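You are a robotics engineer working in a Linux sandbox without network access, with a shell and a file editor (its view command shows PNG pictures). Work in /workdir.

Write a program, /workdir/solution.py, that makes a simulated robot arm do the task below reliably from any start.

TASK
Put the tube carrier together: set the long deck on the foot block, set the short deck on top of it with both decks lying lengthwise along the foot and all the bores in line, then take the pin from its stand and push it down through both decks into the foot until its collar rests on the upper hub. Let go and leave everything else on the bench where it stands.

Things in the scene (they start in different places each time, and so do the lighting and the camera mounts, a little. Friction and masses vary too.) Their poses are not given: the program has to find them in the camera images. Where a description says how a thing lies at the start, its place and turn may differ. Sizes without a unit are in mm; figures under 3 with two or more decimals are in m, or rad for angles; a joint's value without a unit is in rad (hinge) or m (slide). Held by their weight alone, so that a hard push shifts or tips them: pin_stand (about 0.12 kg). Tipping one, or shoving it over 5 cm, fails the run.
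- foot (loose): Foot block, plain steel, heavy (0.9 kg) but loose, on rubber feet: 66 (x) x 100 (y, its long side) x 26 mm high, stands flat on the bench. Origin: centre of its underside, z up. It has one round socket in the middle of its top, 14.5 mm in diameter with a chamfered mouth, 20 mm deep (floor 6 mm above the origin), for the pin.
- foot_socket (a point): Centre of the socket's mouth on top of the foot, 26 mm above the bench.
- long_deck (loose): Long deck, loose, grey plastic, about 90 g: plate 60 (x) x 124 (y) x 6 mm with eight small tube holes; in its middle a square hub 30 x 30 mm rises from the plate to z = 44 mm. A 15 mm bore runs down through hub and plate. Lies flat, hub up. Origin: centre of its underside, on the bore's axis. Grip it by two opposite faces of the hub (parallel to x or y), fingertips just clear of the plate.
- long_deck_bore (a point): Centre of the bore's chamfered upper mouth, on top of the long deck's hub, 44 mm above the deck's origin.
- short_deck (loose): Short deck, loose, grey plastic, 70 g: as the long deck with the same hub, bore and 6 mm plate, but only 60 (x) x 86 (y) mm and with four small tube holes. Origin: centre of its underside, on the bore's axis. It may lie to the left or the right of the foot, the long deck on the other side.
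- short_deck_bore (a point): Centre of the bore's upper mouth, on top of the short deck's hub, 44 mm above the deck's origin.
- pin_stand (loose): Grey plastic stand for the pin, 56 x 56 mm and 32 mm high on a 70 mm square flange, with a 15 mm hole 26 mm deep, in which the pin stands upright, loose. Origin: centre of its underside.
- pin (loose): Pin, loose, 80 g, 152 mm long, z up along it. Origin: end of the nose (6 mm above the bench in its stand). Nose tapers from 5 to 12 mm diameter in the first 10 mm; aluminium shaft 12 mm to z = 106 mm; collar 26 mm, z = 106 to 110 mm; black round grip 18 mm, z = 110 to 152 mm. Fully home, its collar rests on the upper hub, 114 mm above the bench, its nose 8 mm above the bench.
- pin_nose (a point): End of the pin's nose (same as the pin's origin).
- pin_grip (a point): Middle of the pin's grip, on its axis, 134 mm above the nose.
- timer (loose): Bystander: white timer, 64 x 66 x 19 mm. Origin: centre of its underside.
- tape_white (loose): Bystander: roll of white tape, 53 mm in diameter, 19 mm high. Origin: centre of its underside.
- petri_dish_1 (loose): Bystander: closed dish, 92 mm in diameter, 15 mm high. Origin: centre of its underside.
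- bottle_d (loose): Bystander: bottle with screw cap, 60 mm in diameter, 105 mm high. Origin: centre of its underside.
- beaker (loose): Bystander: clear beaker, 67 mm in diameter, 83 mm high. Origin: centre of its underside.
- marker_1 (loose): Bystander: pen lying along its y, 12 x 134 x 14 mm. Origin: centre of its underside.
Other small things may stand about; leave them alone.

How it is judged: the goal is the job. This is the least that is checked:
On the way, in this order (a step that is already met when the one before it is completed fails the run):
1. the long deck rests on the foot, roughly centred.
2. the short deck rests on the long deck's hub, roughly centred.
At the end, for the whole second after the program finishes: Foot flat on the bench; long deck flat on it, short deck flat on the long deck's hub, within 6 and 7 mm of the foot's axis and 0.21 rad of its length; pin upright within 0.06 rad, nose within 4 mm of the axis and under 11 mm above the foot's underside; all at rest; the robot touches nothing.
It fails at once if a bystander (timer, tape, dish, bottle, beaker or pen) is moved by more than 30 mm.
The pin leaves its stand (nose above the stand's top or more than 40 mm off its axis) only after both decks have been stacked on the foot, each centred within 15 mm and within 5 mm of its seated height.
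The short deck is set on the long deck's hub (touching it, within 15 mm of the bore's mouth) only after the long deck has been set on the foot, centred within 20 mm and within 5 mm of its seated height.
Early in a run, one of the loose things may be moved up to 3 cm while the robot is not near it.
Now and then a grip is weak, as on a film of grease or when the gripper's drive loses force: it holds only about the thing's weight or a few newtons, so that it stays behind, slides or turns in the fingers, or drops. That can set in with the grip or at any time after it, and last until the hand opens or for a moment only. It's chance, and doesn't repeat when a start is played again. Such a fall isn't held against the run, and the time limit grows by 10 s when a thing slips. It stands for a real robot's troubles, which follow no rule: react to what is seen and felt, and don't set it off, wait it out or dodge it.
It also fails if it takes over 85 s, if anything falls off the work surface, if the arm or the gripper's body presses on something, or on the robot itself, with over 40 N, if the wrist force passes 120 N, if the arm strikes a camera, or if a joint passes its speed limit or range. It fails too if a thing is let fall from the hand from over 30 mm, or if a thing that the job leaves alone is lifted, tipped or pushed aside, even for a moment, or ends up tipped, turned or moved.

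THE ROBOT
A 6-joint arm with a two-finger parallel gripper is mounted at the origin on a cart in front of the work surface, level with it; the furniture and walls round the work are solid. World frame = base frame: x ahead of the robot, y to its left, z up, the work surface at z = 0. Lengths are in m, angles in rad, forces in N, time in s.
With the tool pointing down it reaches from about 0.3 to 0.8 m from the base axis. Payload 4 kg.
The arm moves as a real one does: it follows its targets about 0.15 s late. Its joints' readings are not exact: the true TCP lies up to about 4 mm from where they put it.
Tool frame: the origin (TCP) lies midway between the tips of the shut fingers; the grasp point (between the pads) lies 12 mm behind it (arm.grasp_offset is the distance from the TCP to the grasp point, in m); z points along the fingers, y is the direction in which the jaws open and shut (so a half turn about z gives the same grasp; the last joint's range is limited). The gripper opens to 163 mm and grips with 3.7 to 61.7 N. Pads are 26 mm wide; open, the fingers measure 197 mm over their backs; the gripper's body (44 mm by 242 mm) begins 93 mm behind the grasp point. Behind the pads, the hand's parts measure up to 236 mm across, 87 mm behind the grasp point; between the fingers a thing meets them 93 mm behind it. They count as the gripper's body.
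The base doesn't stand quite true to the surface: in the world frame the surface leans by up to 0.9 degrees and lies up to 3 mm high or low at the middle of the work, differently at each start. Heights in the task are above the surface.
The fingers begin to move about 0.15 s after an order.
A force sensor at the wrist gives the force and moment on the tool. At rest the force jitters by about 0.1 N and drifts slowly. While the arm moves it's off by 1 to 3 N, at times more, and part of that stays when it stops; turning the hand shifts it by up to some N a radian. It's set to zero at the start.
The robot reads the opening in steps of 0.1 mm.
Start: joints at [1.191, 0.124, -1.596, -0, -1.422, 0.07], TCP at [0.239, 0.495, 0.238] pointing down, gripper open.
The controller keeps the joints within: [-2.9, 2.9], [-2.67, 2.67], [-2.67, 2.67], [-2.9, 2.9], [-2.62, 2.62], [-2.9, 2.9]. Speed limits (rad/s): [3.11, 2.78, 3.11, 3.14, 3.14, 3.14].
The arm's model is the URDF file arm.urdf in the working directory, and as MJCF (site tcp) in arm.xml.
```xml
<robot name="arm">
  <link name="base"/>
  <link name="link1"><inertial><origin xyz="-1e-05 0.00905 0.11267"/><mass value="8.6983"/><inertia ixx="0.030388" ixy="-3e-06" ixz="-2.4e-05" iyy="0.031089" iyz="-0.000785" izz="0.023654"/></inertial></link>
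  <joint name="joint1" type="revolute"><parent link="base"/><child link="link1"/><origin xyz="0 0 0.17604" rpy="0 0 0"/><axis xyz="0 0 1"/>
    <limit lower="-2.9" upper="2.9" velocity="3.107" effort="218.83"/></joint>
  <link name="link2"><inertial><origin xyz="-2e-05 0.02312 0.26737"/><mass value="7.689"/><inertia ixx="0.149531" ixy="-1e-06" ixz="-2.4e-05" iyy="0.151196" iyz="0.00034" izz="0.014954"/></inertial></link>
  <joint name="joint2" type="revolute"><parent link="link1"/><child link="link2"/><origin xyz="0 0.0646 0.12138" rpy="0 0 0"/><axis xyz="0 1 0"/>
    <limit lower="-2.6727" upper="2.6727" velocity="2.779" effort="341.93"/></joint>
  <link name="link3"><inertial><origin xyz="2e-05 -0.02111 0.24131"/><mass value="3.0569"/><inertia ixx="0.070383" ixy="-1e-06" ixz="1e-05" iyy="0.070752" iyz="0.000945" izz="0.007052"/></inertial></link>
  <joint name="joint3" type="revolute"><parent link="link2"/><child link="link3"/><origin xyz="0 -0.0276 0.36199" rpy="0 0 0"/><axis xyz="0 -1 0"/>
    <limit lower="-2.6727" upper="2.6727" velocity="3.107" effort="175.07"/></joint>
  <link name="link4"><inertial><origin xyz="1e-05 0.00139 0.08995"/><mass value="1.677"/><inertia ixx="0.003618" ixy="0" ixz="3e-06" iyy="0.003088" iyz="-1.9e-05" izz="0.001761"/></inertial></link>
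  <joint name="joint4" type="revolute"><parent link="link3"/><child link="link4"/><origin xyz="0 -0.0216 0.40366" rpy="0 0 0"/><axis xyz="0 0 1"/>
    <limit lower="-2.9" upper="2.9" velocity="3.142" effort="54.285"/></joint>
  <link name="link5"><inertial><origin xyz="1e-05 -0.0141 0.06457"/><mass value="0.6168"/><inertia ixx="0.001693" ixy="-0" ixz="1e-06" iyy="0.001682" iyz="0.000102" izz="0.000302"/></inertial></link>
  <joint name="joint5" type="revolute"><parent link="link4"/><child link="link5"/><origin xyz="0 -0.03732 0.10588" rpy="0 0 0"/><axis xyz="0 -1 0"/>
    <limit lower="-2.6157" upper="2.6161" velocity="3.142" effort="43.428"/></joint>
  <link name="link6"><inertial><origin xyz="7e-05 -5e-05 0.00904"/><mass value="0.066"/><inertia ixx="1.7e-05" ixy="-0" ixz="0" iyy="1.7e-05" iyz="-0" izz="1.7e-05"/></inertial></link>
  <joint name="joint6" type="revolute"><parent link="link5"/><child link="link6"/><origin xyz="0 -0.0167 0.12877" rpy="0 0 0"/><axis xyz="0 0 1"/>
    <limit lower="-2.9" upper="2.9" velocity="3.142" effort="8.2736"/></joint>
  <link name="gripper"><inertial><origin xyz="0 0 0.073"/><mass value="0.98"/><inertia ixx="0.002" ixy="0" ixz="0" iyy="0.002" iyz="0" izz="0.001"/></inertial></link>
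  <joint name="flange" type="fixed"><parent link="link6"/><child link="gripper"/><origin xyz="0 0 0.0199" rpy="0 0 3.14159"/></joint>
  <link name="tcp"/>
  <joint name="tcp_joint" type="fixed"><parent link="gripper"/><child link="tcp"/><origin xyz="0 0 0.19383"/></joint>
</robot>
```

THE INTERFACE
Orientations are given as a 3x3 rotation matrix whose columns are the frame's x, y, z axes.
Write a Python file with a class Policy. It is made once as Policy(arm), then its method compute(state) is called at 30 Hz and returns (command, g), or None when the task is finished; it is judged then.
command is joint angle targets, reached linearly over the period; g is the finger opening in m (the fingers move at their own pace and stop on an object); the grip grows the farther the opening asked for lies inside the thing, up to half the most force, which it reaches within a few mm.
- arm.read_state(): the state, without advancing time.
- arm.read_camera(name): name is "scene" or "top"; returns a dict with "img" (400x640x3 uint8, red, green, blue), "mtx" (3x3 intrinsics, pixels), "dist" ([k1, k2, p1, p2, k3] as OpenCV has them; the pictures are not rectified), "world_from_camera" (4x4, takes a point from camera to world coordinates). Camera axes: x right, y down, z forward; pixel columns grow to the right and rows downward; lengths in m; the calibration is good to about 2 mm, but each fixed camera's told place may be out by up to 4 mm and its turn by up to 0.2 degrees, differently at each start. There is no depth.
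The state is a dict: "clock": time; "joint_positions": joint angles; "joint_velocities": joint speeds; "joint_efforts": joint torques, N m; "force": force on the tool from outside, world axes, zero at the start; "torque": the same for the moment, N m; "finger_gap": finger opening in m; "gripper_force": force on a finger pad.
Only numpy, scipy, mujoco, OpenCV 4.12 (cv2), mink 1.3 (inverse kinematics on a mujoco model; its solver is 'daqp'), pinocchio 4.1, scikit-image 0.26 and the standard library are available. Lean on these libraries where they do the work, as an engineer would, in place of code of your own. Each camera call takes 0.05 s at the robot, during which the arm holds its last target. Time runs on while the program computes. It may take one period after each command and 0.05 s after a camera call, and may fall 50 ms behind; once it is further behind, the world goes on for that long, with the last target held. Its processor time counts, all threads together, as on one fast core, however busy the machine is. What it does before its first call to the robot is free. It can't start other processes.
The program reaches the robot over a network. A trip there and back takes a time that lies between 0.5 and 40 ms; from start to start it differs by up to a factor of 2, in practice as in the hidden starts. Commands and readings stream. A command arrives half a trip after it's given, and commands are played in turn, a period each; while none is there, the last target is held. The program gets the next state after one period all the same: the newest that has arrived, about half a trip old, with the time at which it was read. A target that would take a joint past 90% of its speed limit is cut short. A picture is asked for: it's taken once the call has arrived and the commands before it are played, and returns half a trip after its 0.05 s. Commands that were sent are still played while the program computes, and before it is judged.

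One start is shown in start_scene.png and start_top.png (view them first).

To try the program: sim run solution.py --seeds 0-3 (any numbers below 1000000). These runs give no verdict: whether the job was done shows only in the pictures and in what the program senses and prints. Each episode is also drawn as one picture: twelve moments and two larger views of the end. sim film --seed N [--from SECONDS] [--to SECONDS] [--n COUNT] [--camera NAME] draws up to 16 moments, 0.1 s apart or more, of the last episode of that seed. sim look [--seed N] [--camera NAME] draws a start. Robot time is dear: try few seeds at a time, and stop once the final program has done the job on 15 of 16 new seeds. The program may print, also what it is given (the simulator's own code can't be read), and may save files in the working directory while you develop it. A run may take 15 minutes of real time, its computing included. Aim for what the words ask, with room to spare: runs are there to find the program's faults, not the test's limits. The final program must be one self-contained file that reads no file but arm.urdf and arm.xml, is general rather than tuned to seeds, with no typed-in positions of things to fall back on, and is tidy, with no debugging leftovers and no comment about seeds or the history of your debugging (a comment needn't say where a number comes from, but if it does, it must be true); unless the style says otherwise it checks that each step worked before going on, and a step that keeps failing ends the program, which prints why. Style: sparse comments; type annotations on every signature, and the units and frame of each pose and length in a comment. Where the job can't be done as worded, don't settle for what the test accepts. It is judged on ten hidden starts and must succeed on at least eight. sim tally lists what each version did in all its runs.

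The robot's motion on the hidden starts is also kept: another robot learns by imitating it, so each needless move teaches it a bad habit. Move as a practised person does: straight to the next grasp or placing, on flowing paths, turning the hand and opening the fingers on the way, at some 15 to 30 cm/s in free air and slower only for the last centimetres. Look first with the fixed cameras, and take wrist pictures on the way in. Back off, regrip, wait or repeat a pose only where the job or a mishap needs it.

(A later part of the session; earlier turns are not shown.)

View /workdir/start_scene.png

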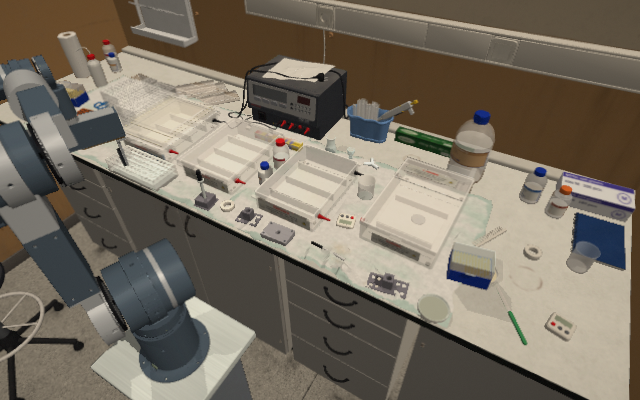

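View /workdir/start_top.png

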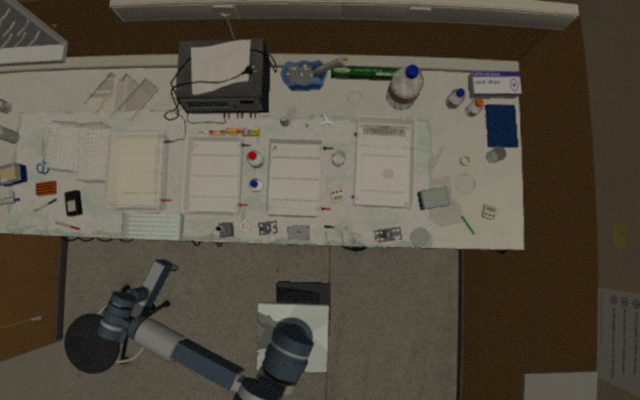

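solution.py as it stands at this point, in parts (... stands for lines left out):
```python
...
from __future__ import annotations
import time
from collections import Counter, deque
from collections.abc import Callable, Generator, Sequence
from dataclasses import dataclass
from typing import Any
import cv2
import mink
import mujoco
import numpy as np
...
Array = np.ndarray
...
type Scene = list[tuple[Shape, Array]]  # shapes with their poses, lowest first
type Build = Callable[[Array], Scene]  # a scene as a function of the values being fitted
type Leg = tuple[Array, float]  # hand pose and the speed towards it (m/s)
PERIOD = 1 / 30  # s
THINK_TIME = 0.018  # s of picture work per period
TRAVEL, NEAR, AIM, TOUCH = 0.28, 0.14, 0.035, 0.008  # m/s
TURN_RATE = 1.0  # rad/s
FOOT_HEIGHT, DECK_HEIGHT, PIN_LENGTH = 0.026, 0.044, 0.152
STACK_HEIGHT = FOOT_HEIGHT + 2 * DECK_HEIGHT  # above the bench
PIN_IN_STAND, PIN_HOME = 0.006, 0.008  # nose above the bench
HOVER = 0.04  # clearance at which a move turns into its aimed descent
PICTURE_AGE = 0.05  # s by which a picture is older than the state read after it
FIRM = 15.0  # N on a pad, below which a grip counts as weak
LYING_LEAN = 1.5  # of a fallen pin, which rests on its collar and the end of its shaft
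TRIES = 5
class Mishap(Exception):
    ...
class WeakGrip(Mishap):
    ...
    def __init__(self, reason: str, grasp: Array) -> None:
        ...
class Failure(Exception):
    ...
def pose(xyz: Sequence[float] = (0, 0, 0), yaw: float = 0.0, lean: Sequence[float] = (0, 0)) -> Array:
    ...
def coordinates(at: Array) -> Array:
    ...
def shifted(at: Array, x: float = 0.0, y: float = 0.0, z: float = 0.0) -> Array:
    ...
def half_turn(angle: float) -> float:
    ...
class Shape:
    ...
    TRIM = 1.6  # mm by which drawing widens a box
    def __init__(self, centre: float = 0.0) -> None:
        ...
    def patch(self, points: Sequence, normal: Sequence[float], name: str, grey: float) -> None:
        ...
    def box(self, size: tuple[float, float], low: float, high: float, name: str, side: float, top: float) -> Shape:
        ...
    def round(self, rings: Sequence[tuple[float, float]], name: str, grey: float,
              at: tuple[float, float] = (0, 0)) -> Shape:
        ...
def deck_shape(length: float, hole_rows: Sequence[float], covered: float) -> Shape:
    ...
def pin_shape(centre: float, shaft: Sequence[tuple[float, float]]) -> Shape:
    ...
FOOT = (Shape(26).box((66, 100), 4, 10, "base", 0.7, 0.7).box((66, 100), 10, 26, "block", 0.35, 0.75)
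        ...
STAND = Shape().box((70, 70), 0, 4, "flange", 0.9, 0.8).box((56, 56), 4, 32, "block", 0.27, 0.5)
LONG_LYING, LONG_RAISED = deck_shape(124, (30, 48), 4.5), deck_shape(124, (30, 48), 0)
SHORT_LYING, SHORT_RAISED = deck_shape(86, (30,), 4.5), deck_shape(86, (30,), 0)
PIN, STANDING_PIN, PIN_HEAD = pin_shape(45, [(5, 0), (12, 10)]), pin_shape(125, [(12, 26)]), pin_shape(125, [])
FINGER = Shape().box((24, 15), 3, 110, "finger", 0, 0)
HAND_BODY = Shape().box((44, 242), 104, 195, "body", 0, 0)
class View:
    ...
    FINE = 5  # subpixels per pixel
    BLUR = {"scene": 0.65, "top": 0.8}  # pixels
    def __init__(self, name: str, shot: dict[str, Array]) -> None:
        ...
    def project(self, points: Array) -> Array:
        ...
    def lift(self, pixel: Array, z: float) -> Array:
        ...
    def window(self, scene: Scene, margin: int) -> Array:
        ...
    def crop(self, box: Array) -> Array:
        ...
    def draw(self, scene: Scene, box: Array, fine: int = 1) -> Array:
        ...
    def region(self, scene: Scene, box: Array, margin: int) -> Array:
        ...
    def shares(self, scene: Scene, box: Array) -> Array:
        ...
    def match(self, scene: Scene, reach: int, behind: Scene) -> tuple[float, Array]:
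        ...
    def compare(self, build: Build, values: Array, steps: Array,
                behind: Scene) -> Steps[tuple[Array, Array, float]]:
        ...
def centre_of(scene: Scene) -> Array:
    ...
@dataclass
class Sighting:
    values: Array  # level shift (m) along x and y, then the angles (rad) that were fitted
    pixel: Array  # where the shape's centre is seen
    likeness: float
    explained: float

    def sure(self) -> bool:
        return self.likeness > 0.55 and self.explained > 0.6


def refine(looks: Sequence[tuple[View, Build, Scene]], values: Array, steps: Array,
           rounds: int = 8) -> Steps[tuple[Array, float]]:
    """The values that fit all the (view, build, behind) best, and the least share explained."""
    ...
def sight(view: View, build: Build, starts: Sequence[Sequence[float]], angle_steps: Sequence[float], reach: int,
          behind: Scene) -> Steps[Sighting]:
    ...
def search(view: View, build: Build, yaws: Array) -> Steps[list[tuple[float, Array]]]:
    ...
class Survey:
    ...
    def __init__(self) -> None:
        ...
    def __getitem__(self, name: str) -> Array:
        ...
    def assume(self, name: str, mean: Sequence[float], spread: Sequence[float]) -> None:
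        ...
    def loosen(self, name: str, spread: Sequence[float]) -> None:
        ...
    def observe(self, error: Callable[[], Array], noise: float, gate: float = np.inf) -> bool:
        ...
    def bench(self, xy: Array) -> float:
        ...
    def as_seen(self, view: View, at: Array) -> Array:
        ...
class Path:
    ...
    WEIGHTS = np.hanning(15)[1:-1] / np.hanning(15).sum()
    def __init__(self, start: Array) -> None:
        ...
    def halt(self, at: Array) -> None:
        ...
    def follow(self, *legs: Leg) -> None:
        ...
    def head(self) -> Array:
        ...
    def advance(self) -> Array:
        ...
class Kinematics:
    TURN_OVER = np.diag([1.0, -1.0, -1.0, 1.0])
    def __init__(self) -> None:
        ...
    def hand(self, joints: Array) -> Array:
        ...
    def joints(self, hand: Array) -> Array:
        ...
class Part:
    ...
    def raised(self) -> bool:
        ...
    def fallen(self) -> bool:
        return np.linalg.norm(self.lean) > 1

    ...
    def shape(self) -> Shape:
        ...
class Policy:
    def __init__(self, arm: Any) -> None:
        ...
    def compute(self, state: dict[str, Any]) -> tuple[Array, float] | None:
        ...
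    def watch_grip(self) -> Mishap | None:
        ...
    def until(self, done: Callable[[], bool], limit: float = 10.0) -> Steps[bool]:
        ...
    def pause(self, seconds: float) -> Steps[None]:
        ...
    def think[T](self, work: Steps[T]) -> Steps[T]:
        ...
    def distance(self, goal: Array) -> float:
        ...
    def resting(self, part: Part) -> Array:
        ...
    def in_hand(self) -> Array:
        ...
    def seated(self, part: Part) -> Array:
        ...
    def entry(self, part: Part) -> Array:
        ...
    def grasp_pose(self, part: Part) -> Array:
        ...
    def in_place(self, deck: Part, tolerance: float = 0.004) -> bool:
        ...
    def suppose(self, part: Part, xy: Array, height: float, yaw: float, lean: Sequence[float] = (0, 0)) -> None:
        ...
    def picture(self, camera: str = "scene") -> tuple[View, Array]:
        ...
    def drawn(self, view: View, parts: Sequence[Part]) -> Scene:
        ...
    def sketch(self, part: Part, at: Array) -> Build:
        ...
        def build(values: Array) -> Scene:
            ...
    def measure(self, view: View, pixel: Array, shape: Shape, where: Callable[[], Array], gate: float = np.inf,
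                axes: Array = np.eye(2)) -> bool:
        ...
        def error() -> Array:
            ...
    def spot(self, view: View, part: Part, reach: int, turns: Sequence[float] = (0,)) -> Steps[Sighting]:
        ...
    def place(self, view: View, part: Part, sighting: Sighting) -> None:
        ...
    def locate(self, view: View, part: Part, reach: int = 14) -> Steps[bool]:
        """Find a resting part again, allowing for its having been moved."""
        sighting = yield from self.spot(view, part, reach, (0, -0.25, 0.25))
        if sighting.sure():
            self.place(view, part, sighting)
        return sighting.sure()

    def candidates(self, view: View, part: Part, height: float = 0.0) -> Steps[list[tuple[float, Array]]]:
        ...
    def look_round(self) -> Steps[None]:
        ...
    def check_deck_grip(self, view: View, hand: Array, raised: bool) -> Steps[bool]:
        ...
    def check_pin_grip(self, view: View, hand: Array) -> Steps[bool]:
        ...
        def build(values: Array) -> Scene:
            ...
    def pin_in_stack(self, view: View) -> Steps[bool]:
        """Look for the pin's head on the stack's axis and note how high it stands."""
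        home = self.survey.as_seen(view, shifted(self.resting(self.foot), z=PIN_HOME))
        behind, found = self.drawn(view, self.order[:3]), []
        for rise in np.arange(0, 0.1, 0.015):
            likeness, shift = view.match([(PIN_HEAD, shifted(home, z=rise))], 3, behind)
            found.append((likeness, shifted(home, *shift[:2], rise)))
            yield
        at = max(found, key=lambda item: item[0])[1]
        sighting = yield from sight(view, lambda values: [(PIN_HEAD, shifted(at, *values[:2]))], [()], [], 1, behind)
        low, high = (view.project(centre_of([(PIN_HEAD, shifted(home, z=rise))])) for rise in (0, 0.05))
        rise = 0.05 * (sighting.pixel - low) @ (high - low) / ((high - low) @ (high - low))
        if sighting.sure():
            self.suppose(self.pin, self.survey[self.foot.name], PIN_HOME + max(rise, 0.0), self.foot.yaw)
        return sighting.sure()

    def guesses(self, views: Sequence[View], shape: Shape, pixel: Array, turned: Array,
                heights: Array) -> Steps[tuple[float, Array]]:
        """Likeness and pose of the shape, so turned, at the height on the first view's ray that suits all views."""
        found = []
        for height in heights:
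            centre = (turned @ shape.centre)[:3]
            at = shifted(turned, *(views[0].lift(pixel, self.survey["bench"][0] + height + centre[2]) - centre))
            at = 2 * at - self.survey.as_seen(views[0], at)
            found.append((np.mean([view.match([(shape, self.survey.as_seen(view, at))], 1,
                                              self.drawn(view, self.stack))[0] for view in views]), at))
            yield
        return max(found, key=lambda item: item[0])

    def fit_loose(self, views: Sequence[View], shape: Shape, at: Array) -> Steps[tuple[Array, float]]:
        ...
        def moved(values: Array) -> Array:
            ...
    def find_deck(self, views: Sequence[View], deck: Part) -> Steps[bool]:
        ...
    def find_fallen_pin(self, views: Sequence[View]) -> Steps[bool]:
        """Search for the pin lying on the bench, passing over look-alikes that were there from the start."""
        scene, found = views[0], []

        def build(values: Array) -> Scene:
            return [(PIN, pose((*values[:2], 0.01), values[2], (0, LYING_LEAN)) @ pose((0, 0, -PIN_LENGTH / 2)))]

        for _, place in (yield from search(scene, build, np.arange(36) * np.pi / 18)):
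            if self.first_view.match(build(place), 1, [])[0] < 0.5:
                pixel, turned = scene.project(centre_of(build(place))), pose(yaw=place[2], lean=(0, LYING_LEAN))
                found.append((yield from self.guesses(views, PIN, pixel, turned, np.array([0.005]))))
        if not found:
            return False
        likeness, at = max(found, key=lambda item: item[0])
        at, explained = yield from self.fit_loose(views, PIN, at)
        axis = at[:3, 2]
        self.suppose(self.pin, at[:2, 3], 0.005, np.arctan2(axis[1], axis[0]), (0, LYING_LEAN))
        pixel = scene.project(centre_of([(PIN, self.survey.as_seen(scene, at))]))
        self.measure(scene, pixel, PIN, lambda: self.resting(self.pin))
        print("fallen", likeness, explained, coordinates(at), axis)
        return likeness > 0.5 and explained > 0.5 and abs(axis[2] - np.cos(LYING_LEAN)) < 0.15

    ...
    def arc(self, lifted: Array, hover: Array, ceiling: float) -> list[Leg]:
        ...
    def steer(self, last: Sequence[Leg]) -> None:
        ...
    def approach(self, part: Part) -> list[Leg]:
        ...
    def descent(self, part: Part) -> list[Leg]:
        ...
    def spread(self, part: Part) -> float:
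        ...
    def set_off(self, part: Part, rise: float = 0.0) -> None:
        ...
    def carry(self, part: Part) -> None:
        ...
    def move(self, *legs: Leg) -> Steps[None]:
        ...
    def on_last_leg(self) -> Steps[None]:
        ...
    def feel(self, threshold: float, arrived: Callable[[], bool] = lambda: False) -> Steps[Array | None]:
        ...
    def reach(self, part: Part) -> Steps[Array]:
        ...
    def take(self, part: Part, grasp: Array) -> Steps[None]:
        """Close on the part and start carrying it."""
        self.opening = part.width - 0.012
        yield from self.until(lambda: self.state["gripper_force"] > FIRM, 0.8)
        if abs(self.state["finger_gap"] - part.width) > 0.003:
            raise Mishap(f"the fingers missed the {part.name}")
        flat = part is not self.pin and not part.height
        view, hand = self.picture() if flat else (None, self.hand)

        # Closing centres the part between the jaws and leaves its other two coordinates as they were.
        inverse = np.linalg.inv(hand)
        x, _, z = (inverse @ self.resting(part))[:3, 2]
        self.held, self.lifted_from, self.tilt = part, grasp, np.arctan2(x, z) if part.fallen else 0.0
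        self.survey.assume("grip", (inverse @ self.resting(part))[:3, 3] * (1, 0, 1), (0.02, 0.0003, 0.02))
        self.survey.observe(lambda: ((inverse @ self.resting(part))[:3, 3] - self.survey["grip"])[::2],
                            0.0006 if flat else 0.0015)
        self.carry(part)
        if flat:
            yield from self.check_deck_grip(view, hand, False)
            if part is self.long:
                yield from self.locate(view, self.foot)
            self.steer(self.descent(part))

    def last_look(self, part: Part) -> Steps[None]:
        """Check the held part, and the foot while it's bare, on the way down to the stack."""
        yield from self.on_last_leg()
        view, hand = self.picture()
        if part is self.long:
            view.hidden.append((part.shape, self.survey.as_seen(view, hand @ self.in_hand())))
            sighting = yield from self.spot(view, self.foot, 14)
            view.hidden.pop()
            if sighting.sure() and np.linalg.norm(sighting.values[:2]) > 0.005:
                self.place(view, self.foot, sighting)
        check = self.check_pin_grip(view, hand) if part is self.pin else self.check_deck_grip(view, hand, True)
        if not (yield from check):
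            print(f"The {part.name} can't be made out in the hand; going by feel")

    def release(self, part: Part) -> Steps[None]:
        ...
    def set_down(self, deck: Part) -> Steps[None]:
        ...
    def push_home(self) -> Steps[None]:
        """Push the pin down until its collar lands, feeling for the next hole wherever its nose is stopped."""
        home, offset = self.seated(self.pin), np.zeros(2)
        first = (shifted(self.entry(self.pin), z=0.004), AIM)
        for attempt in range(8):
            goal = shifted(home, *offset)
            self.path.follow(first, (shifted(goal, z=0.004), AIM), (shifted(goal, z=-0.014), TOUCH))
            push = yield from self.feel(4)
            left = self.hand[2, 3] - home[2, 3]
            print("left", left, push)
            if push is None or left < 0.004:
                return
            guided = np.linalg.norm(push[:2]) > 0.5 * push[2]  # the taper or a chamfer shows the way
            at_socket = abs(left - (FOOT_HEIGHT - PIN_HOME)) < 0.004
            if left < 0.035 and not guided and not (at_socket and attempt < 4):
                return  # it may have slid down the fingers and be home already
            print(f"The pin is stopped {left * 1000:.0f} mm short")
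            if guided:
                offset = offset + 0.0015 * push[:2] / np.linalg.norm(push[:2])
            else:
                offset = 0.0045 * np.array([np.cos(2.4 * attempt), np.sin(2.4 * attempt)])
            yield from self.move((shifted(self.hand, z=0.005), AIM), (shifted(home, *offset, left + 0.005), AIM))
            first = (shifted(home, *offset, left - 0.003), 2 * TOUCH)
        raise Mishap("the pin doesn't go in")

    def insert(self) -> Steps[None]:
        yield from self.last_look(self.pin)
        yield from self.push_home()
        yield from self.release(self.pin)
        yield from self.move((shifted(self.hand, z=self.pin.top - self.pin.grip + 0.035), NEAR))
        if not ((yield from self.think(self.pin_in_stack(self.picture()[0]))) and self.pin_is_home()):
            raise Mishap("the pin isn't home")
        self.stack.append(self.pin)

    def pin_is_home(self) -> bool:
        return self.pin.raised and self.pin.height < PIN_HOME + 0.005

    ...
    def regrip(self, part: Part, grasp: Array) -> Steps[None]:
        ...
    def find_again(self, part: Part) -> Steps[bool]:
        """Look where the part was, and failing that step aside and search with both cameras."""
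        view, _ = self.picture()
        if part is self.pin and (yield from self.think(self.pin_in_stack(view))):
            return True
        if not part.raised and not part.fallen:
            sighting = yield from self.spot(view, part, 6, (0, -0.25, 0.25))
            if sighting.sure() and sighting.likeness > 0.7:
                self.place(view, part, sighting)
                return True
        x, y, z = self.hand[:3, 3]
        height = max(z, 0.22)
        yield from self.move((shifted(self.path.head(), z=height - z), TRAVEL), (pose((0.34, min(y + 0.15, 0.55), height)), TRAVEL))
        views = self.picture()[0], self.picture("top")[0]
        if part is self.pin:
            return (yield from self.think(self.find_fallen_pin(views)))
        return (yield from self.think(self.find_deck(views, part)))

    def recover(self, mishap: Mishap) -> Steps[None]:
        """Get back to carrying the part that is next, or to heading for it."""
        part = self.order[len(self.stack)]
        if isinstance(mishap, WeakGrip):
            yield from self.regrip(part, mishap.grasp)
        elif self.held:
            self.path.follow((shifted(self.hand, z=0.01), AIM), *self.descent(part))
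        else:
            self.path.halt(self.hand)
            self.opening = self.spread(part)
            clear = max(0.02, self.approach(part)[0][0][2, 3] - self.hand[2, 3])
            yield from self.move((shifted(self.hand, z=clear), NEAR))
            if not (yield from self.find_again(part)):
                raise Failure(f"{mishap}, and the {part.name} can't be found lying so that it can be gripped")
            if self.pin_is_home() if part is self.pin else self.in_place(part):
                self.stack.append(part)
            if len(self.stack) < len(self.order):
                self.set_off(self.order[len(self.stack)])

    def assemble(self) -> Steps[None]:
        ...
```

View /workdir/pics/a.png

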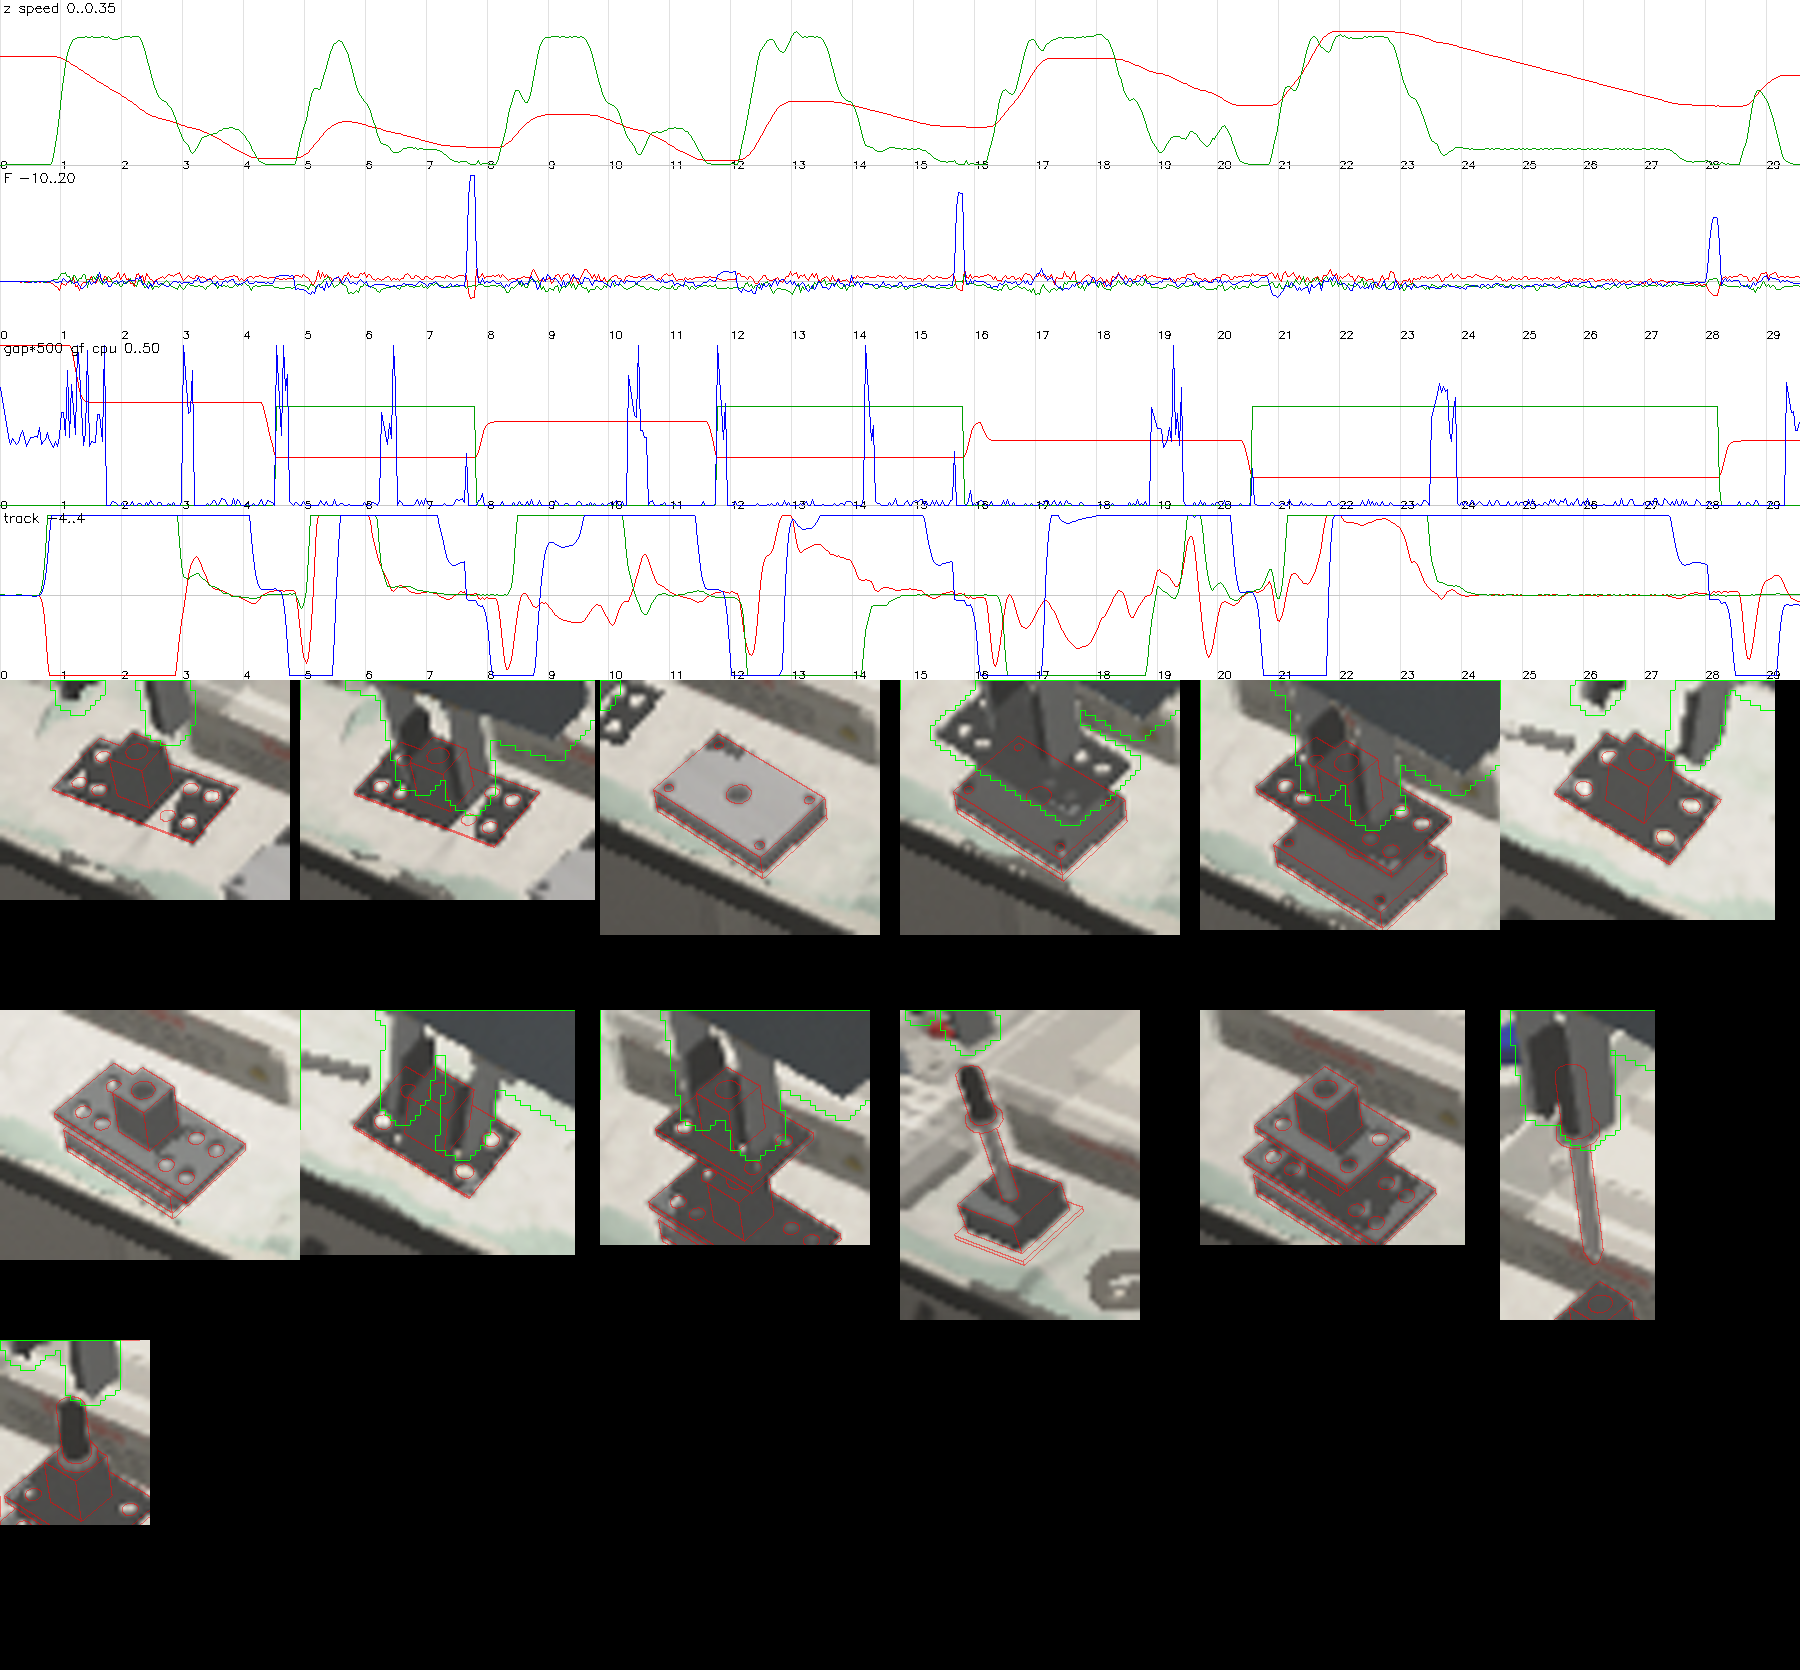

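```bash
cd /workdir; cat > t7.py <<'E'
import os;os.environ['OPENBLAS_NUM_THREADS']='1'
import pickle,sys
from solution import *
np.set_printoptions(suppress=True,precision=2,linewidth=170)
def run(g):
    try:
        while True: next(g)
    except StopIteration as e: return e.value
def mk(v):
    T=np.eye(4);T[:3,:3]=v[5];T[:3,3]=v[6];V=View(v[1],dict(img=v[2],mtx=v[3],dist=v[4],world_from_camera=T));h=v[7];g=v[8]['finger_gap']/2+.007
    V.hidden=[(FINGER,h@pose((0,y,0))) for y in(g,-g)]+[(HAND_BODY,h)];return V
for f,xy,yaw in (('-0.2406_-0.6212',(.4694,-.0328),-.165),('-0.2124_-0.5938',(.4916,-.0383),0),('-0.2476_-0.6253',(.4804,-.1036),.05)):
    L=pickle.load(open(f'data/r_{f}.pkl','rb'));print(f)
    F=pose((*xy,0),yaw);st=[(FOOT,F),(LONG_RAISED,shifted(F,z=.026)),(SHORT_RAISED,shifted(F,z=.07)),(PIN_HEAD,shifted(F,z=.008))]
    for v in L['v'][:13]:
        if v[1]!='scene':continue
        V=mk(v);o=''
        for k in range(4):
            r=run(sight(V,lambda p:[(st[k][0],shifted(st[k][1],*p[:2]))],[()],[],3,st[:k]));o+='| %5.1f %5.1f  %.2f %.2f '%(*r.values*1000,r.likeness,r.explained)
        print('%5.1f y=%5.2f'%(v[0],v[7][1,3]),o)
s=np.array(L['s']);print(s[(s[:,0]>54.8)&(s[:,0]<55.5)][:,[0,7,8]].T*[[1],[1000],[1]]);print(s[-12:][:,[0,7,8]].T*[[1],[1000],[1]])
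s=np.array(pickle.load(open('data/r_-0.2124_-0.5938.pkl','rb'))['s']);print(s[(s[:,0]>6.4)&(s[:,0]<7.6)][:,[0,3,7,8]].T*[[1],[1000],[1000],[1]]);print(s[(s[:,0]>23.5)&(s[:,0]<24)][:,[0,7,8]].T*[[1],[1000],[1]])
E
python t7.py
```

```text
-0.2406_-0.6212
  0.0 y= 0.49 |  -0.2  -0.0  0.91 0.86 |  -4.8  -5.8  0.54 0.60 | -13.2   1.9  -0.03 0.33 |   7.1  -3.0  0.12 0.42 
  3.0 y= 0.14 |  -0.3  -0.1  0.86 0.78 |  -3.3   0.5  0.63 0.59 | -14.0   7.1  0.06 0.35 |   7.7  -2.9  0.13 0.42 
  4.5 y= 0.14 |  -0.3  -0.1  0.87 0.80 |  -3.1  -0.2  0.61 0.58 | -14.0   2.7  0.07 0.27 |   7.3  -3.2  0.08 0.41 
  6.3 y=-0.04 |  -1.8  -0.9  0.50 0.76 |   0.4   0.6  0.62 0.70 |  -6.6 -20.6  0.68 0.79 |   6.9  16.4  0.00 0.00 
 10.3 y=-0.39 |   2.3   0.9  0.63 0.76 |   0.0  -0.3  0.93 0.92 | -30.9 -10.0  0.77 0.80 |   7.2  -3.1  0.12 0.40 
 11.8 y=-0.39 |   2.4   0.8  0.63 0.76 |  -0.0  -0.4  0.93 0.92 | -29.8 -10.8  0.78 0.80 |   7.2  -3.2  0.13 0.41 
 14.2 y=-0.04 |  -0.2  -4.0  0.50 0.88 |   0.1  -0.3  0.77 0.94 |   2.1   6.4  0.58 0.40 | -11.2   8.7  0.38 0.54 
 18.9 y= 0.43 |   2.6   0.7  0.49 0.76 |  -0.3  -1.3  0.60 0.77 |  -0.4   0.1  0.65 0.81 |  -4.2  -2.3  0.48 0.76 
 23.5 y=-0.04 |   0.9   0.4  0.52 0.83 |  -0.2  -0.8  0.64 0.86 |  -0.8   0.3  0.70 0.85 |  -5.5 -15.7  0.54 0.77 
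 29.3 y=-0.04 |  -0.7  -3.4  0.44 0.84 |   0.0  -0.6  0.65 0.88 |  -0.1   0.2  0.66 0.84 |   1.5  -0.5  0.71 0.85 
-0.2124_-0.5938
  0.0 y= 0.49 |  -1.1   0.2  0.92 0.83 |  -2.2  -3.2  0.46 0.60 |  20.0  -4.1  0.31 0.21 |  18.5   7.4  -0.04 0.35 
  4.8 y=-0.42 |  -1.0   0.2  0.92 0.83 |   5.7  -2.3  0.08 0.59 |  20.0  -4.1  0.30 0.20 |  19.8  13.2  -0.07 0.38 
  6.6 y=-0.44 |  -1.1   0.2  0.92 0.83 |   7.1  -2.3  0.03 0.59 |  20.5  -3.4  0.30 0.20 |  19.6  13.5  -0.07 0.37 
  7.3 y=-0.44 |  -1.1   0.2  0.92 0.83 |   6.2  -2.0  0.07 0.59 |  20.0  -4.4  0.30 0.21 |  19.7  13.5  -0.08 0.37 
  9.8 y=-0.04 |   2.9   1.9  0.68 0.84 |   7.2  10.4  0.41 0.72 |  -6.6  16.3  0.56 0.63 |   6.3  16.0  0.00 0.00 
 13.0 y= 0.09 |  -0.9   0.9  0.59 0.74 |  -1.4   1.1  0.82 0.85 |  19.6  -5.0  0.55 0.56 | -22.7 -23.9  0.36 0.58 
 14.4 y= 0.09 |  -1.1   0.8  0.58 0.73 |  -1.4   1.0  0.81 0.83 |  19.6   0.5  0.60 0.55 | -20.9  -4.1  0.56 0.68 
 16.2 y=-0.04 |  -1.8  -1.7  0.48 0.78 |  -2.5   1.4  0.71 0.83 |  -2.8  -6.1  0.42 0.47 |  -6.9   3.1  0.18 0.84 
 20.7 y= 0.38 |  -1.5   1.2  0.46 0.74 |  -2.6   1.5  0.64 0.77 |  -0.9   0.0  0.58 0.81 | -21.1  -6.4  0.49 0.77 
 25.4 y=-0.04 |  -1.5   1.4  0.44 0.74 |  -2.5   3.0  0.65 0.77 |   0.8   0.9  0.59 0.74 |   6.5   6.3  0.33 0.49 
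 30.6 y=-0.04 |  -1.6   1.2  0.44 0.77 |  -2.5   2.5  0.68 0.80 |   2.9   1.6  0.51 0.67 |  -1.9  -1.4  0.82 0.79 
-0.2476_-0.6253
  0.0 y= 0.49 | -15.5  -2.5  0.22 0.23 | -18.6  13.4  0.19 0.38 |  15.2   1.4  0.25 0.15 |  -7.6 -22.0  0.48 0.49 
  4.5 y=-0.34 |  -7.5  -3.9  0.21 0.06 | -20.7   0.9  0.26 0.04 |  14.6   1.5  0.25 0.10 |   6.1 -13.7  0.32 0.41 
  6.1 y=-0.34 |  -7.7  -3.7  0.21 0.06 | -20.1   0.0  0.27 0.05 |  14.6   1.5  0.25 0.10 |   6.8 -13.2  0.32 0.41 
  8.2 y=-0.06 | -17.4   9.3  -0.07 -0.08 |   7.5   8.4  0.23 -0.09 |  11.2   6.9  0.48 -0.48 |  -0.3 -16.4  0.00 0.67 
 11.7 y= 0.12 |  -1.2  30.4  0.18 0.56 | -12.4   9.9  0.31 0.12 |   6.9  18.6  0.23 0.16 |   5.9 -13.8  0.32 0.41 
 13.2 y= 0.12 | -17.7 -10.2  -0.18 -0.42 | -13.0  12.6  0.21 0.05 |   9.2   7.0  0.16 -0.10 |   5.5 -13.9  0.35 0.40 
 15.2 y=-0.06 |  -2.4  14.9  0.10 0.20 | -12.1   9.3  0.34 0.17 |  15.1  24.9  0.38 0.36 |  12.2  22.9  0.61 0.80 
 19.7 y= 0.37 |  -4.9  14.7  0.09 0.15 | -13.2   7.1  0.34 0.14 |   9.1  29.3  0.35 0.45 |  -9.5 -20.6  0.46 0.47 
 24.2 y=-0.06 |  -4.4  14.5  0.08 0.16 | -12.4   7.7  0.32 0.13 |   9.4  30.6  0.37 0.48 |  -7.0 -21.6  0.50 0.45 
 35.6 y=-0.05 |  -0.6  12.2  0.06 0.08 | -11.6   7.2  0.31 0.09 |   9.4  29.9  0.44 0.55 |   5.6 -13.3  0.35 0.43 
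 36.5 y=-0.05 |  -0.9  12.2  0.06 0.09 | -11.7   7.3  0.32 0.09 |   8.4  26.2  0.43 0.47 |   2.5 -11.8  0.38 0.39 
 37.2 y=-0.06 |  -0.9  12.0  0.06 0.09 | -11.5   7.2  0.31 0.10 |   9.0  26.1  0.44 0.48 | -17.9 -17.3  0.44 0.44 
[[54.82 54.85 54.88 54.92 54.95 54.98 55.02 55.05 55.08 55.12 55.15 55.18 55.22 55.25 55.28 55.32 55.35 55.38 55.42 55.45 55.48]
 [17.33 17.33 17.33 17.33 17.33 17.44 17.44 17.44 17.44 17.33 17.76 17.76 17.76 17.23 16.91 16.8  16.8  16.8  16.8  16.91 16.91]
 [30.36 30.36 30.36 30.36 30.37 30.42 30.39 30.39 30.39 23.12  8.02  5.69  5.23 31.14 30.86 30.85 30.85 30.86 30.88 30.86 30.86]]
[[72.59 72.62 72.66 72.69 72.72 72.76 72.79 72.83 72.86 72.89 72.92 72.96]
 [36.81 31.99 26.32 20.22 17.33 17.33 17.33 17.33 17.33 17.33 17.44 17.66]
 [ 0.    0.    0.    0.64 30.55 30.52 30.51 30.51 30.51 30.51 18.44 12.39]]
[[ 6.42  6.46  6.49  6.53  6.56  6.65  6.68  6.72  6.75  6.78  6.82  6.85  6.88  6.92  6.95  6.98  7.02  7.05  7.08  7.12  7.15  7.18  7.22  7.25  7.28  7.32  7.4
   7.48  7.52  7.55  7.58]
 [13.18 13.16 13.17 13.24 13.19 13.17 13.19 13.15 13.14 13.07 13.04 13.01 13.03 12.99 12.96 13.   12.99 13.01 12.99 13.01 13.02 12.98 13.   13.03 12.99 13.   13.01
  12.98 13.01 12.98 13.02]
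 [48.9  42.69 36.27 29.85 29.85 29.85 29.85 29.96 29.96 29.96 29.96 29.96 29.96 30.71 34.24 39.38 44.94 48.47 50.29 51.15 50.83 47.51 42.59 36.81 30.6  29.85 29.85
  29.85 29.85 29.85 29.85]
 [ 0.    0.    0.    9.54 30.85 30.85 30.85 23.12  7.31  3.02  2.39  2.26  2.23  0.    0.    0.    0.    0.    0.    0.    0.    0.    0.    0.    0.   30.85 30.85
  30.85 30.85 30.85 30.85]]
[[23.52 23.56 23.59 23.62 23.66 23.69 23.73 23.76 23.79 23.82 23.86 23.89 23.93 23.96 23.99]
 [17.33 17.33 17.33 17.33 17.33 17.33 17.66 17.76 17.76 17.76 17.33 17.33 17.33 17.33 17.33]
 [30.83 30.83 30.83 30.83 30.83 23.1   9.81  7.84  7.42  7.32 30.86 30.85 30.85 30.85 30.85]]
```

```bash
cd /workdir; cat > ed.py <<'E'
s=open('solution.py').read()
def rep(a,b):
    global s
    assert s.count(a)>=1,a
    s=s.replace(a,b)
def between(a,b,new):
    global s
    i=s.index(a);j=s.index(b,i) if b else len(s)
    s=s[:i]+new+s[j:]
def save(): open('solution.py','w').write(s)
E
python - <<'E'
from ed import *
rep('''    def sure(self) -> bool:
        return self.likeness > 0.55 and self.explained > 0.6''','''    def sure(self, likeness: float = 0.4) -> bool:
        """The default suits a shape that is known to be near; a wider search must ask for more."""
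        return self.likeness > likeness and self.explained > 0.55''')
rep('''        sighting = yield from self.spot(view, part, reach, (0, -0.25, 0.25))
        if sighting.sure():
            self.place(view, part, sighting)
        return sighting.sure()''','''        sighting = yield from self.spot(view, part, reach, (0, -0.25, 0.25))
        found = sighting.sure(0.55) if reach > 4 else sighting.sure()
        if found:
            self.place(view, part, sighting)
        return found''')
rep('if sighting.sure() and sighting.likeness > 0.7:','if sighting.sure(0.65):')
between('        rise = 0.05 * (sighting','    def guesses','''        rise = 0.05 * (sighting.pixel - low) @ (high - low) / ((high - low) @ (high - low))
        aside = np.linalg.norm(low + (high - low) * rise / 0.05 - sighting.pixel)  # pixels
        if not sighting.sure(0.62) or rise < -0.006 or aside > 1.5 + 30 * rise:
            return False
        self.suppose(self.pin, self.survey[self.foot.name], PIN_HOME + max(rise, 0.0), self.foot.yaw)
        return True

''')
between('''        if part is self.long:
            view.hidden''','        check = ','''        if part is self.long:
            view.hidden.append((part.shapes[1], self.survey.as_seen(view, hand @ self.in_hand())))
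            sighting = yield from self.spot(view, self.foot, 12)
            view.hidden.pop()
            if not sighting.sure() or np.linalg.norm(sighting.values[:2]) > 0.011:  # too hidden for a finer check
                raise Mishap("the foot isn't where it was")
''')
rep('''            self.path.follow((shifted(self.hand, z=0.01), AIM), *self.descent(part))
''','''            high = shifted(self.entry(part), z=0.12 if part is self.long else HOVER + 0.01)
            yield from self.move((shifted(self.hand, z=0.01), AIM), (high, NEAR))
            if part is self.long and not (yield from self.locate(self.picture()[0], self.foot)):
                raise Failure("the foot can't be found")
            self.path.follow(*self.descent(part))
''')
between('        home, offset = self.seated(self.pin), np.zeros(2)','    def insert','''        home, offset, probes = self.seated(self.pin), np.zeros(2), 0
        depth = STACK_HEIGHT - PIN_HOME
        course = [(depth + 0.004, AIM), (depth - 0.008, AIM), (0.028, 0.06)]
        for _ in range(12):
            course += [(0.003, AIM), (-0.014, TOUCH)]
            self.path.follow(*((shifted(home, *offset, z), speed) for z, speed in course))
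            push = yield from self.feel(4)
            left = self.hand[2, 3] - home[2, 3]
            print("left", left, push)
            if push is None or left < 0.004:
                return
            guided = np.linalg.norm(push[:2]) > 0.5 * push[2]  # the taper or a chamfer shows the way
            at_socket = abs(left - (FOOT_HEIGHT - PIN_HOME)) < 0.004
            if left < 0.035 and not guided and not (at_socket and probes < 6):
                return  # it may have slid down the fingers and be home already
            print(f"The pin is stopped {left * 1000:.0f} mm short")
            if guided:
                offset = offset + 0.0015 * push[:2] / np.linalg.norm(push[:2])
            else:
                offset = 0.0065 * np.array([np.cos(probes * np.pi / 3), np.sin(probes * np.pi / 3)])
                probes += 1
            yield from self.move((shifted(self.hand, z=0.005), AIM), (shifted(home, *offset, left + 0.005), AIM))
            course = [(left - 0.003, 2 * TOUCH)]
        raise Mishap("the pin doesn't go in")

''')
rep('TRIES = 5','TRIES = 6')
rep('np.linalg.norm(self.lean) > 1\n','np.linalg.norm(self.lean) > 0.6\n')
rep('return self.pin.raised and self.pin.height','return self.pin.raised and not self.pin.fallen and self.pin.height')
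between('''        axis = at[:3, 2]
''','    # Moving','''        axis, height = at[:3, 2], at[2, 3] - self.survey.bench(at[:2, 3])
        lean = np.arccos(axis[2])
        print("fallen", likeness, explained, coordinates(at), axis, height)
        if abs(lean - LYING_LEAN) < 0.1 and height + self.pin.grip * axis[2] < 0.02:
            lean, height = LYING_LEAN, 0.005
        self.suppose(self.pin, at[:2, 3], height, np.arctan2(axis[1], axis[0]), (0, lean))
        pixel = scene.project(centre_of([(PIN, self.survey.as_seen(scene, at))]))
        self.measure(scene, pixel, PIN, lambda: self.resting(self.pin))
        return likeness > 0.5 and explained > 0.5 and self.pin.fallen

''')
save()
E
cat > t8.py <<'E'
from solution import *
np.set_printoptions(suppress=True,precision=2,linewidth=170)
for fy in (-.17,.03):
 for py in (.1,.4):
  for hd in np.arange(-3,3.1,1):
    P=Policy(None);K=P.kinematics;q=np.array([1.191,.124,-1.596,0,-1.422,.07]);K.commanded.update(q);P.path=Path(K.hand(q));P.hand=K.hand(q)
    P.suppose(P.foot,(.48,fy),0,.2*np.sign(hd));P.suppose(P.pin,(.48,py),.005,hd,(0,1.5));Q=[];E=0
    def go():
        global E
        n=0
        while n<15:
            h=P.path.advance();Q.append(K.joints(h));E=max(E,abs(K.hand(Q[-1])-h).max());n=0 if P.path.legs else n+1
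    P.set_off(P.pin);go();g=P.grasp_pose(P.pin);P.path.follow((g,.1));go();n0=len(Q)
    rel=np.linalg.inv(g)@P.resting(P.pin);P.tilt=np.arctan2(rel[0,2],rel[2,2]);P.survey.assume('grip',rel[:3,3],(1,1,1));P.carry(P.pin);go();n1=len(Q)
    P.path.follow((P.seated(P.pin),.05));go();Q=np.array(Q)
    zs=[K.measured.data.body(f'link{i}').xpos[2] for i in (4,5,6)]
    print(fy,py,hd,'t %.1f'%((n1-n0)/30),'err %.4f'%E,'max',abs(Q).max(0),'v %.2f'%(abs(np.diff(Q,axis=0)).max()*30),Q[-1],np.array(zs),P.tilt.round(2))
E
python t8.py
```

```text
-0.17 0.1 -3.0 t 5.3 err 0.0000 max [1.19 1.06 2.66 1.   1.85 0.87] v 1.53 [ 0.27  0.53 -1.87 -0.98 -1.59 -0.64] [0.31 0.25 0.22] -1.2
-0.17 0.1 -2.0 t 4.8 err 0.0000 max [1.19 0.53 2.3  1.   1.73 1.57] v 1.07 [ 0.27  0.53 -1.87 -0.98 -1.59 -0.64] [0.31 0.25 0.22] -1.2
-0.17 0.1 -1.0 t 5.0 err 0.0000 max [1.19 0.53 1.88 1.   1.73 2.5 ] v 1.09 [ 0.27  0.53 -1.87 -0.98 -1.59  2.5 ] [0.31 0.25 0.22] 1.2
-0.17 0.1 0.0 t 5.5 err 0.0000 max [1.19 0.89 2.06 1.1  1.97 2.5 ] v 1.53 [ 0.31  0.41 -2.06 -1.1  -1.47  2.5 ] [0.32 0.25 0.22] 1.2
-0.17 0.1 1.0 t 6.2 err 0.0000 max [1.19 0.67 2.29 1.25 1.82 2.5 ] v 1.44 [ 0.32  0.28 -2.24 -1.25 -1.34  2.5 ] [0.32 0.25 0.22] 1.2
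-0.17 0.1 2.0 t 6.6 err 0.0000 max [1.19 0.33 2.24 1.25 1.99 2.1 ] v 1.56 [ 0.32  0.28 -2.24 -1.25 -1.34 -0.64] [0.32 0.25 0.22] -1.2
-0.17 0.1 3.0 t 5.8 err 0.0000 max [1.19 0.89 2.61 1.25 1.83 0.99] v 2.02 [ 0.32  0.28 -2.24 -1.25 -1.34 -0.64] [0.32 0.25 0.22] -1.2
-0.17 0.4 -3.0 t 5.6 err 0.0000 max [1.2  0.53 2.17 1.   1.94 1.18] v 1.59 [ 0.27  0.53 -1.87 -0.98 -1.59 -0.64] [0.31 0.25 0.22] -1.2
-0.17 0.4 -2.0 t 5.0 err 0.0000 max [1.19 0.53 2.16 1.   1.76 0.92] v 0.86 [ 0.27  0.53 -1.87 -0.98 -1.59 -0.64] [0.31 0.25 0.22] -1.2
-0.17 0.4 -1.0 t 5.2 err 0.0000 max [1.19 0.59 1.88 1.   1.73 2.5 ] v 0.89 [ 0.27  0.53 -1.87 -0.98 -1.59  2.5 ] [0.31 0.25 0.22] 1.2
-0.17 0.4 0.0 t 5.7 err 0.4921 max [1.19 2.07 2.53 1.1  2.59 2.5 ] v 67.69 [ 0.31  0.41 -2.06 -1.1  -1.47  2.5 ] [0.32 0.25 0.22] 1.2
-0.17 0.4 1.0 t 6.3 err 0.4462 max [1.19 2.67 2.54 1.41 2.59 0.93] v 108.28 [ 0.29  2.67  1.8  -1.32 -1.97  0.93] [0.23 0.33 0.29] 1.2
-0.17 0.4 2.0 t 6.7 err 0.0000 max [1.19 0.79 2.24 1.25 2.06 2.29] v 1.45 [ 0.32  0.28 -2.24 -1.25 -1.34 -0.64] [0.32 0.25 0.22] -1.2
-0.17 0.4 3.0 t 6.0 err 0.0000 max [1.26 0.28 2.24 1.25 1.91 1.52] v 1.71 [ 0.32  0.28 -2.24 -1.25 -1.34 -0.64] [0.32 0.25 0.22] -1.2
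0.03 0.1 -3.0 t 5.2 err 0.0000 max [1.19 1.06 2.66 0.8  2.01 0.74] v 1.33 [ 0.59  0.7  -1.6  -0.74 -1.83 -0.57] [0.31 0.25 0.22] -1.2
0.03 0.1 -2.0 t 4.8 err 0.0000 max [1.19 0.7  2.3  0.8  1.99 1.57] v 1.07 [ 0.59  0.7  -1.6  -0.74 -1.83 -0.57] [0.31 0.25 0.22] -1.2
0.03 0.1 -1.0 t 5.0 err 0.0000 max [1.19 0.7  1.82 0.8  1.99 2.57] v 1.26 [ 0.59  0.7  -1.6  -0.74 -1.83  2.57] [0.31 0.25 0.22] 1.2
0.03 0.1 0.0 t 5.5 err 0.0000 max [1.19 0.89 1.85 0.89 1.96 2.54] v 1.56 [ 0.66  0.6  -1.77 -0.84 -1.71  2.54] [0.31 0.25 0.22] 1.2
0.03 0.1 1.0 t 6.1 err 0.0000 max [1.19 0.67 2.1  0.98 1.82 2.53] v 1.52 [ 0.71  0.48 -1.94 -0.95 -1.6   2.53] [0.31 0.25 0.22] 1.2
0.03 0.1 2.0 t 6.6 err 0.0000 max [1.19 0.48 2.04 0.97 2.08 2.1 ] v 1.44 [ 0.71  0.48 -1.94 -0.95 -1.6  -0.61] [0.31 0.25 0.22] -1.2
0.03 0.1 3.0 t 5.7 err 0.0000 max [1.19 0.89 2.61 0.97 1.92 0.98] v 1.76 [ 0.71  0.48 -1.94 -0.95 -1.6  -0.61] [0.31 0.25 0.22] -1.2
0.03 0.4 -3.0 t 5.4 err 0.0000 max [1.2  0.7  2.17 0.8  2.07 1.18] v 1.73 [ 0.59  0.7  -1.6  -0.74 -1.83 -0.57] [0.31 0.25 0.22] -1.2
0.03 0.4 -2.0 t 4.8 err 0.0000 max [1.19 0.7  2.16 0.8  1.99 0.79] v 0.79 [ 0.59  0.7  -1.6  -0.74 -1.83 -0.57] [0.31 0.25 0.22] -1.2
0.03 0.4 -1.0 t 5.0 err 0.0000 max [1.19 0.7  1.6  0.8  1.99 2.57] v 0.89 [ 0.59  0.7  -1.6  -0.74 -1.83  2.57] [0.31 0.25 0.22] 1.2
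0.03 0.4 0.0 t 5.6 err 0.4920 max [1.19 2.67 2.54 1.66 2.59 1.23] v 91.48 [ 0.6   2.67  1.58 -1.48 -2.26  1.23] [0.17 0.25 0.22] 1.2
0.03 0.4 1.0 t 6.2 err 0.4468 max [1.19 2.19 2.54 0.98 2.59 2.53] v 108.31 [ 0.71  0.48 -1.94 -0.95 -1.6   2.53] [0.31 0.25 0.22] 1.2
0.03 0.4 2.0 t 6.7 err 0.0000 max [1.19 0.79 1.94 0.97 2.16 2.29] v 1.34 [ 0.71  0.48 -1.94 -0.95 -1.6  -0.61] [0.31 0.25 0.22] -1.2
0.03 0.4 3.0 t 5.8 err 0.0000 max [1.26 0.48 2.   0.97 2.   1.52] v 1.70 [ 0.71  0.48 -1.94 -0.95 -1.6  -0.61] [0.31 0.25 0.22] -1.2
```

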